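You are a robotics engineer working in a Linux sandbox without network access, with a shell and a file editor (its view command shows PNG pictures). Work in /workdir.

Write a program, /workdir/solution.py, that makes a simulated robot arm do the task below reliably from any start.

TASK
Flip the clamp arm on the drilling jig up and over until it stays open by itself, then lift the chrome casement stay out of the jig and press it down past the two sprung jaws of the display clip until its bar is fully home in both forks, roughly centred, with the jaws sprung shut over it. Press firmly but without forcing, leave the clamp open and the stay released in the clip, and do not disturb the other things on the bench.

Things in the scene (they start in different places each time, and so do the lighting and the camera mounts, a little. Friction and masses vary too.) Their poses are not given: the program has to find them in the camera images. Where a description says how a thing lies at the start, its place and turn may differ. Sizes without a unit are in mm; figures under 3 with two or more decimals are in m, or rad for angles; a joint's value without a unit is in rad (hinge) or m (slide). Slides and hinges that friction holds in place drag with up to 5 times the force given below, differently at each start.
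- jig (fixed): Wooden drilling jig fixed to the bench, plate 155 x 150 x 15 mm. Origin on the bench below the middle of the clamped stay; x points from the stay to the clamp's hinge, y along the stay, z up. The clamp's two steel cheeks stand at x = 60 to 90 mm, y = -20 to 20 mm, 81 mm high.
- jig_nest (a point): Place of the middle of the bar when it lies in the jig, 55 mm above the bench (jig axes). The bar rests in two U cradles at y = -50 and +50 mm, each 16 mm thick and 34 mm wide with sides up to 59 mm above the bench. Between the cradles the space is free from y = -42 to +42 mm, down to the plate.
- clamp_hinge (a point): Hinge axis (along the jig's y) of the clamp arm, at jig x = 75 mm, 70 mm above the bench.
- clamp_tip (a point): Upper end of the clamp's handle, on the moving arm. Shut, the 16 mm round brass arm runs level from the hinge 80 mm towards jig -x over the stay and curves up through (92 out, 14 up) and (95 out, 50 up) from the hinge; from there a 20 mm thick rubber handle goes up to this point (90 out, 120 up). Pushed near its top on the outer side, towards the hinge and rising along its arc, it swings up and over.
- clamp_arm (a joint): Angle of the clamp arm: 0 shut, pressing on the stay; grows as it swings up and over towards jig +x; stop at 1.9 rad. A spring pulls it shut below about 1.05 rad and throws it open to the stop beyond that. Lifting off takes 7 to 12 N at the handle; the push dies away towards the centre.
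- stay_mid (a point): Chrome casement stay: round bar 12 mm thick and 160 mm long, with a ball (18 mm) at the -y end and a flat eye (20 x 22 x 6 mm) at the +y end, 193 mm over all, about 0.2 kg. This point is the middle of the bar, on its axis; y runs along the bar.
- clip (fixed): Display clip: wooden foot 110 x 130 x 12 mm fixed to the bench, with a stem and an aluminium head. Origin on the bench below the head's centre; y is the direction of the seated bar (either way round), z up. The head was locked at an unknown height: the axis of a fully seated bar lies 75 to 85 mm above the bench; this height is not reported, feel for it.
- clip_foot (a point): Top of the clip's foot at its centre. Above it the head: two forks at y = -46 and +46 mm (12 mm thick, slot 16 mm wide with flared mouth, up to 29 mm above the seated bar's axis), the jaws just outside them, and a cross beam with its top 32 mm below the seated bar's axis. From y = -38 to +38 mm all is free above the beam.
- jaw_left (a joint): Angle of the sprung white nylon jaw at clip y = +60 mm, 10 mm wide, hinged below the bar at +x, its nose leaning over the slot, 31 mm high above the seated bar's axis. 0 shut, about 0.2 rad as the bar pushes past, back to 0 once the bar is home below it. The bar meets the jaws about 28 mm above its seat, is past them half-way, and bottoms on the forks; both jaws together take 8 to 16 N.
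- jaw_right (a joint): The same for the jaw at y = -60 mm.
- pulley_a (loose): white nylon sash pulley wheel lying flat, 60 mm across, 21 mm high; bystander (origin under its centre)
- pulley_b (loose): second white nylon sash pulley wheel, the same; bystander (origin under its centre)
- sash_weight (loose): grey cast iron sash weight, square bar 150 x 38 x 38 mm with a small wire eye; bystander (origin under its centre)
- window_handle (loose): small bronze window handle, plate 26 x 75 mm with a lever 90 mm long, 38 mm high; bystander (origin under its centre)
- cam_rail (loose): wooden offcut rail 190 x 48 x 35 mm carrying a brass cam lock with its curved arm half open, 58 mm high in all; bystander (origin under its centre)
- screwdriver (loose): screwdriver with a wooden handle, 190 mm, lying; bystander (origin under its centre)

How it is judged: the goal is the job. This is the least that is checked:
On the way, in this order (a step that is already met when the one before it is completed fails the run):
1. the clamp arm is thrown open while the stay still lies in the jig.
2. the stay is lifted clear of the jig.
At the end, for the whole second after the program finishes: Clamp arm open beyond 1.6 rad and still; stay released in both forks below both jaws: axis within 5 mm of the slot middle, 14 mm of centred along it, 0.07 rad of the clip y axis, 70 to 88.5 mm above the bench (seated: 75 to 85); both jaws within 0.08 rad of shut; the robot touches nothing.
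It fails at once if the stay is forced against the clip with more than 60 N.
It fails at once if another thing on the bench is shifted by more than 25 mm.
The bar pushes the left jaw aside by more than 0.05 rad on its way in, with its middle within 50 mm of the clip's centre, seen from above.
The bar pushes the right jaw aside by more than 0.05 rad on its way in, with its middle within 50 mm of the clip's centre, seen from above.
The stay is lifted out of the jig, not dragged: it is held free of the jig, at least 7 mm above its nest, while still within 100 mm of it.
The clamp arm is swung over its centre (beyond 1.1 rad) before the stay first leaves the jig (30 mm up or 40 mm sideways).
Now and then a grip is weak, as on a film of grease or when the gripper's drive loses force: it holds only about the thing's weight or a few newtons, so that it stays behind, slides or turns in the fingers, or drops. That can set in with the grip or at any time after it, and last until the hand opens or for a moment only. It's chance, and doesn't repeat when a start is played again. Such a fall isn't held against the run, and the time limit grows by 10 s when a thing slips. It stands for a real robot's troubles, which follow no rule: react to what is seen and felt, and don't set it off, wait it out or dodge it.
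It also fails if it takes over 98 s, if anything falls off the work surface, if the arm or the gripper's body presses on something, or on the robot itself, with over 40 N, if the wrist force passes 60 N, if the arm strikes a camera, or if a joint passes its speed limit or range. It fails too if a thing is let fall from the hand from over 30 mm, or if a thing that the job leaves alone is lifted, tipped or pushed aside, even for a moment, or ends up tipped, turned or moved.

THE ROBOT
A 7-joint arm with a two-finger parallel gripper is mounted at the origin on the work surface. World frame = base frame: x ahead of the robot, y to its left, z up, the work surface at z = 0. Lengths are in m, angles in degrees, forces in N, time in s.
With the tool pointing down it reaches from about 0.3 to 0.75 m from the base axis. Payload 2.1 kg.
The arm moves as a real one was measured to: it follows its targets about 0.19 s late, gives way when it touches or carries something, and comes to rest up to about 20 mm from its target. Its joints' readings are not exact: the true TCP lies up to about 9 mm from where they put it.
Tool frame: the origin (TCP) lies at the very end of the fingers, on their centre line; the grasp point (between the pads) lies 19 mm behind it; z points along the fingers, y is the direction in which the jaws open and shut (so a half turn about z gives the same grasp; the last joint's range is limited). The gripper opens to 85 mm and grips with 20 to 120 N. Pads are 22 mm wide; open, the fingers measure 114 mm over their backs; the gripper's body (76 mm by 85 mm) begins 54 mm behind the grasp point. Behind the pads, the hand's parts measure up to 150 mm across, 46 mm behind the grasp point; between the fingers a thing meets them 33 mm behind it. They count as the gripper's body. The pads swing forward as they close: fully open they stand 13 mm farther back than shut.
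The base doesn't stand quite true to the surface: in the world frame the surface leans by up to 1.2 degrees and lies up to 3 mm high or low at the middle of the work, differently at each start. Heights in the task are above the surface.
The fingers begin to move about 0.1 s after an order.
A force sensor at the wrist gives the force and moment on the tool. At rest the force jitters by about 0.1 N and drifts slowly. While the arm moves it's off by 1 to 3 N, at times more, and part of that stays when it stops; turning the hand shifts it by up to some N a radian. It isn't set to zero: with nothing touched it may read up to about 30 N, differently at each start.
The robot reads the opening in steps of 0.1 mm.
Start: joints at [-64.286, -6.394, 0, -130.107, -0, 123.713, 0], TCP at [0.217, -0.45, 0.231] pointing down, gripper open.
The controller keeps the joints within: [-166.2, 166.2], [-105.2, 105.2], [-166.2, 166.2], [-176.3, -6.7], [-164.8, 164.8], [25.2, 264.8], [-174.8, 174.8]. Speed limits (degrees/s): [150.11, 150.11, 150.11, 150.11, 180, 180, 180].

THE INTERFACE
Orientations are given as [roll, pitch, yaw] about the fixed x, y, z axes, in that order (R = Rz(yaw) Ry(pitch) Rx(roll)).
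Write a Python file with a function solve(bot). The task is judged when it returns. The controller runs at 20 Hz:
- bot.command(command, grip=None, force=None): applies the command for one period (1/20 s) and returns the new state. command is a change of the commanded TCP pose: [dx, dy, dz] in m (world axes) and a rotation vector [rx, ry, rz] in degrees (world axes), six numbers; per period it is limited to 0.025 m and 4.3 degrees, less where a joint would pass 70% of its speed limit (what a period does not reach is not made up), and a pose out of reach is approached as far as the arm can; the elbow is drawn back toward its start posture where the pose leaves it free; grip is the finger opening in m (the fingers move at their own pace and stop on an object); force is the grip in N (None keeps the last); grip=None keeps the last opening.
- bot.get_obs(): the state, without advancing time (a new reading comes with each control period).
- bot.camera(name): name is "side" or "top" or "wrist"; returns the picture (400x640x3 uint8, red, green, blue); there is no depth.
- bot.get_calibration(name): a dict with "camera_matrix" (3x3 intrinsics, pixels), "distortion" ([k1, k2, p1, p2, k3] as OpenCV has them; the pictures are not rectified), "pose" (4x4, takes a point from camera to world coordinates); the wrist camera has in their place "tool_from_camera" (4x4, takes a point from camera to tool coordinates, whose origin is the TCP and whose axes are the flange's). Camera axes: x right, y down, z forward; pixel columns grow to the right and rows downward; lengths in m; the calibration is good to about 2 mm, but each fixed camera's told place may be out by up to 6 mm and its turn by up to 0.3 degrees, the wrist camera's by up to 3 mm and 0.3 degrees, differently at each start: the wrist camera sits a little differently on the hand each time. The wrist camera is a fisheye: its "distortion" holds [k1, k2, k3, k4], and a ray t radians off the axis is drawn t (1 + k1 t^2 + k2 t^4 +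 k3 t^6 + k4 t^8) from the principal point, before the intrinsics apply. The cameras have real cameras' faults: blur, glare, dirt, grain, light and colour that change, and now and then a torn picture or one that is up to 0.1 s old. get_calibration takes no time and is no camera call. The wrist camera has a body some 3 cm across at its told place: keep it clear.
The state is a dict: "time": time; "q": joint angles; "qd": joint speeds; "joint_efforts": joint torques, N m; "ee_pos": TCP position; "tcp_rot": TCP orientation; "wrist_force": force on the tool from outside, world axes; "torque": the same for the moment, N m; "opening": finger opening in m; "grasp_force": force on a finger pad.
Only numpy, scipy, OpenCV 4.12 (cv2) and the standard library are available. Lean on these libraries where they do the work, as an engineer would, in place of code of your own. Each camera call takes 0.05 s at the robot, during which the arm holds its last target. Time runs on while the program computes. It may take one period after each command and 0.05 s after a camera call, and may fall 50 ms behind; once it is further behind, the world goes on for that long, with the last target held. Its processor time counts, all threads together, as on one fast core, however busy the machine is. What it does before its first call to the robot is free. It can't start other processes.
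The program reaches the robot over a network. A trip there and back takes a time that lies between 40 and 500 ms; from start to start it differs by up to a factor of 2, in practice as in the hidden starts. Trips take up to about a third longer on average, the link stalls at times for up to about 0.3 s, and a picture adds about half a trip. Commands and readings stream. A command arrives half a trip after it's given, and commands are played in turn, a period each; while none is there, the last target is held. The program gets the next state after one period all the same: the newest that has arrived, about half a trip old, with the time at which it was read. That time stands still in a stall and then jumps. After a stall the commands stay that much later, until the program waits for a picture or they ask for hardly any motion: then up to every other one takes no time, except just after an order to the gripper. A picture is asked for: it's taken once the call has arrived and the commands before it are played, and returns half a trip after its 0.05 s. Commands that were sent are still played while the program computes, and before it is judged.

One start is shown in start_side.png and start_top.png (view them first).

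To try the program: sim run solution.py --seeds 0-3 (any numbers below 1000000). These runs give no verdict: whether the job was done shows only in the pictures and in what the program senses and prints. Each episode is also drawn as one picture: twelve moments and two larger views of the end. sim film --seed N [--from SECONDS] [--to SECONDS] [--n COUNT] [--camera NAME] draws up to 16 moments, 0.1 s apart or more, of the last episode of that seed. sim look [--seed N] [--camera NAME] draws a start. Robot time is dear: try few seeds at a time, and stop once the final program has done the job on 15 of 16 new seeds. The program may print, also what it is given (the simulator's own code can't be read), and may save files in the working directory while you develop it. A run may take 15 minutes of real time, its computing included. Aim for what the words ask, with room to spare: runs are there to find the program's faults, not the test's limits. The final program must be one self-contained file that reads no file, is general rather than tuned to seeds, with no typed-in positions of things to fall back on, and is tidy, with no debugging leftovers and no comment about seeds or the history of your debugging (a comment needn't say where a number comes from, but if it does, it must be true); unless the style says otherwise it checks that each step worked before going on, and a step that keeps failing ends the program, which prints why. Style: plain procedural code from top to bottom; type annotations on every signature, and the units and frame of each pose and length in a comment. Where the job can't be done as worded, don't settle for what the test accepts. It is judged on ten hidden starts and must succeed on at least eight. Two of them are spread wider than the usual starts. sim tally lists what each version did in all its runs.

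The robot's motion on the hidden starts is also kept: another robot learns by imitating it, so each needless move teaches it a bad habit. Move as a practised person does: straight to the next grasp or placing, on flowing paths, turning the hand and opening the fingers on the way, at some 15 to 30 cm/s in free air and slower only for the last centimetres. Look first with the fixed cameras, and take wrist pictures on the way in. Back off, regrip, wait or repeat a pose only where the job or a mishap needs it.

View /workdir/start_side.png

View /workdir/start_top.png

```bash
cd /workdir; ls -la; sim --help; sim run --help; sim look --help; sim film --help; nproc; python3 -V; python3 -c "import matplotlib"
```

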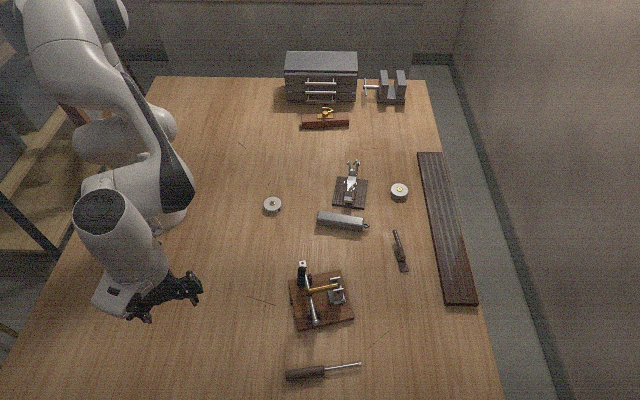

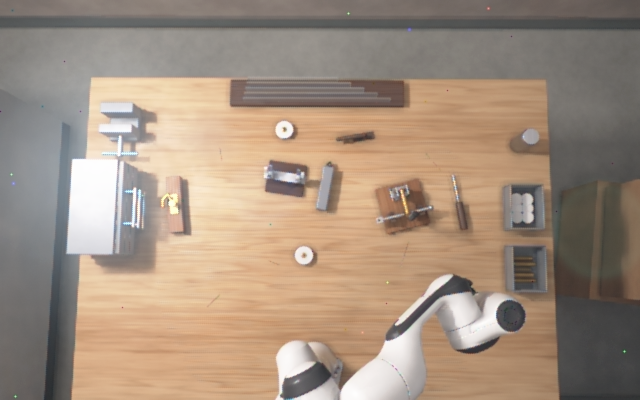

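```text
total 808
drwxr-xr-x  3 agent agent   4096 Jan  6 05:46 .
drwxr-xr-x 23 root  root    4096 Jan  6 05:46 ..
drwxr-xr-x  2 agent agent   4096 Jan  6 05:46 pics
-rw-r--r--  1 agent agent 542595 Jan  1  1970 start_side.png
-rw-r--r--  1 agent agent 269715 Jan  1  1970 start_top.png
usage: sim [-h] {run,look,film,tally} ...

positional arguments:
  {run,look,film,tally}

options:
  -h, --help            show this help message and exit
usage: sim run [-h] [--seeds SEEDS] [--film] program

positional arguments:
  program

options:
  -h, --help     show this help message and exit
  --seeds SEEDS
  --film
usage: sim look [-h] [--seed SEED] [--camera CAMERA]

options:
  -h, --help       show this help message and exit
  --seed SEED
  --camera CAMERA
usage: sim film [-h] [--seed SEED] [--from START] [--to STOP] [--n N]
                [--camera CAMERA]

options:
  -h, --help       show this help message and exit
  --seed SEED
  --from START
  --to STOP
  --n N
  --camera CAMERA
4
Python 3.13.15
Traceback (most recent call last):
  File "<string>", line 1, in <module>
    import matplotlib
ModuleNotFoundError: No module named 'matplotlib'
```

```bash
cd /workdir; for s in 0 1 2 3 4 5; do sim look --seed $s --camera top; done; sim look --seed 0 --camera wrist; sim look --seed 0; ls pics; sim tally
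```

```text
picture: /workdir/pics/look_1.png
picture: /workdir/pics/look_2.png
picture: /workdir/pics/look_3.png
picture: /workdir/pics/look_4.png
picture: /workdir/pics/look_5.png
picture: /workdir/pics/look_6.png
picture: /workdir/pics/look_7.png
picture: /workdir/pics/look_8.png
look_1.png
look_2.png
look_3.png
look_4.png
look_5.png
look_6.png
look_7.png
look_8.png
no runs yet
```

```bash
cd /workdir; python3 -c "
import cv2,numpy as np
im=[cv2.imread(f'pics/look_{i}.png') for i in range(1,9)]
print([i.shape for i in im])
im=[cv2.resize(i,(640,400)) for i in im]
cv2.imwrite('m.png',np.vstack([np.hstack(im[i:i+2]) for i in range(0,8,2)]))"
```

View /workdir/m.png

```text
[(400, 640, 3), (400, 640, 3), (400, 640, 3), (400, 640, 3), (400, 640, 3), (400, 640, 3), (400, 640, 3), (400, 640, 3)]
```

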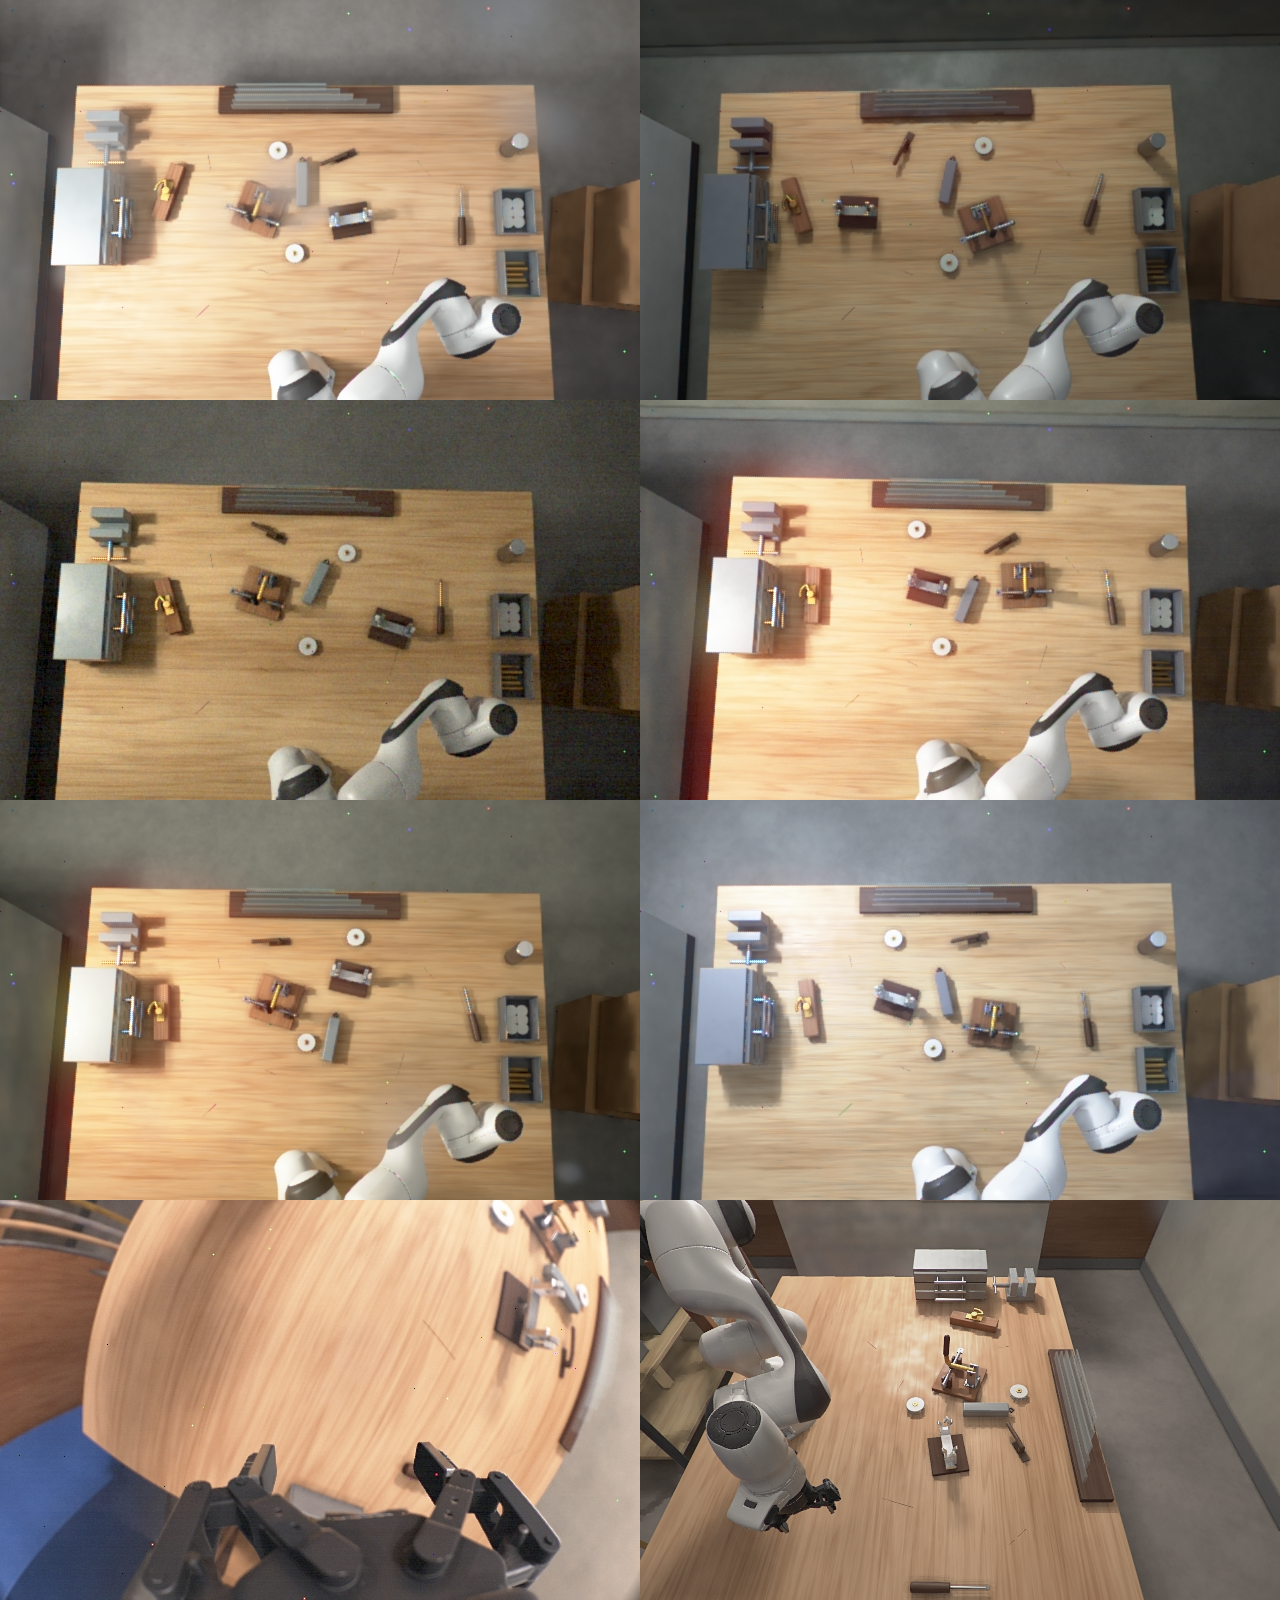

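```bash
cd /workdir; mkdir -p data; cat > cap.py <<'E'
import numpy as np, pickle, time, os
def solve(bot):
    d={'obs':bot.get_obs()}
    for n in ('top','side','wrist'):
        d[n]=bot.camera(n); d[n+'_cal']=bot.get_calibration(n)
    k=len([f for f in os.listdir('/workdir/data') if f.startswith('start')])
    pickle.dump(d,open(f'/workdir/data/start_{time.time():.3f}.pkl','wb'))
    np.set_printoptions(precision=4,suppress=True)
    if k<1:
        print({k:v for k,v in d.items() if k.endswith('cal') or k=='obs'})
    print(bot.get_obs()['time'])
E
time sim run cap.py --seeds 0; ls data pics
```

```text
seed 0: ran (2.58 s)
  peaks (forces smoothed over 0.04 s; joint_speed as a share of its limit): {'wrist_N': 0.07, 'joint_speed': 0.0}
  printed:
    {'obs': {'time': 0.0, 'q': array([ -64.2869,   -5.9982,    0.0019, -130.0663,   -0.0006,  123.7158,
              0.0019]), 'qd': array([-0.1128, -0.0454, -0.1008,  0.0036,  0.0405,  0.1784,  0.0118]), 'joint_efforts': array([ -0.1243, -27.6069,  -0.2429,  23.4906,   0.6674,   2.5776,
            -0.0613]), 'ee_pos': array([ 0.2168, -0.4501,  0.2282]), 'tcp_rot': array([179.9993,   0.3523, -64.2865]), 'wrist_force': array([  3.3715,   6.4188, -10.7476]), 'torque': array([ 0.1912, -0.0119,  0.0497]), 'grasp_force': 0.0, 'opening': 0.08537600000000001}, 'top_cal': {'camera_matrix': array([[509.1,   0. , 317.3],
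           [  0. , 509.1, 206.6],
           [  0. ,   0. ,   1. ]]), 'distortion': array([-0.0003,  0.    ,  0.    ,  0.    ,  0.    ]), 'pose': array([[-0.0073, -0.9909,  0.1341,  0.3181],
           [-0.9999,  0.0086,  0.0092, -0.0539],
           [-0.0103, -0.1341, -0.9909,  1.709 ],
           [ 0.    ,  0.    ,  0.    ,  1.    ]])}, 'side_cal': {'camera_matrix': array([[384.0167,   0.    , 319.5   ],
           [  0.    , 384.0167, 199.5   ],
           [  0.    ,   0.    ,   1.    ]]), 'distortion': array([-0.,  0.,  0.,  0.,  0.]), 'pose': array([[ 1.    , -0.0031,  0.0078,  0.5232],
           [-0.0074, -0.7668,  0.6419, -0.7669],
           [ 0.004 , -0.6419, -0.7668,  1.0035],
           [ 0.    ,  0.    ,  0.    ,  1.    ]])}, 'wrist_cal': {'camera_matrix': array([[247.14 ,   0.   , 317.42 ],
           [  0.   , 247.244, 201.988],
           [  0.   ,   0.   ,   1.   ]]), 'distortion': array([-0.0218,  0.0016, -0.0009, -0.0003]), 'tool_from_camera': array([[-0.0001,  0.9623,  0.272 , -0.0695],
           [-1.    , -0.0002,  0.0003,  0.0169],
           [ 0.0004, -0.272 ,  0.9623, -0.1422],
           [ 0.    ,  0.    ,  0.    ,  1.    ]])}}
    1.1667
1 run
data:
start_1799214422.369.pkl

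pics:
look_1.png
look_2.png
look_3.png
look_4.png
look_5.png
look_6.png
look_7.png
look_8.png

real	0m5.002s
user	0m0.032s
sys	0m0.000s
```

```bash
cd /workdir; for s in $(seq 1 15); do sim run cap.py --seeds $s | head -1; done; i=0; for f in $(ls data/start_*); do mv $f data/s$i.pkl; i=$((i+1)); done; ls data pics
cat > ortho.py <<'E'
import pickle,cv2,numpy as np
def proj(c,P):
    T=np.linalg.inv(c['pose']);p=P@T[:3,:3].T+T[:3,3];p=p@c['camera_matrix'].T;return p[...,:2]/p[...,2:]
ims=[]
for i in range(16):
    d=pickle.load(open(f'data/s{i}.pkl','rb'))
    X,Y=np.meshgrid(np.arange(.8,.3,-.002),np.arange(.45,-.45,-.002),indexing='ij')
    row=[]
    for n in ('top','side'):
        uv=proj(d[n+'_cal'],np.stack([X,Y,0*X+.013],-1)).astype(np.float32)
        row.append(cv2.remap(d[n],uv[...,0],uv[...,1],cv2.INTER_CUBIC)[...,::-1])
    ims.append(np.hstack(row))
cv2.imwrite('m.png',np.vstack([np.hstack(ims[i:i+2]) for i in range(0,16,2)]))
E
python3 ortho.py
```

View /workdir/m.png

```text
seed 1: ran (2.85 s)
seed 2: ran (2.34 s)
seed 3: ran (2.73 s)
seed 4: ran (2.28 s)
seed 5: ran (3.13 s)
seed 6: ran (2.72 s)
seed 7: ran (3.16 s)
seed 8: ran (2.36 s)
seed 9: ran (2.83 s)
seed 10: ran (2.55 s)
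seed 11: ran (2.88 s)
seed 12: ran (2.75 s)
seed 13: ran (2.88 s)
seed 14: ran (2.95 s)
seed 15: ran (2.37 s)
data:
s0.pkl
s1.pkl
s10.pkl
s11.pkl
s12.pkl
s13.pkl
s14.pkl
s15.pkl
s2.pkl
s3.pkl
s4.pkl
s5.pkl
s6.pkl
s7.pkl
s8.pkl
s9.pkl

pics:
look_1.png
look_2.png
look_3.png
look_4.png
look_5.png
look_6.png
look_7.png
look_8.png
```

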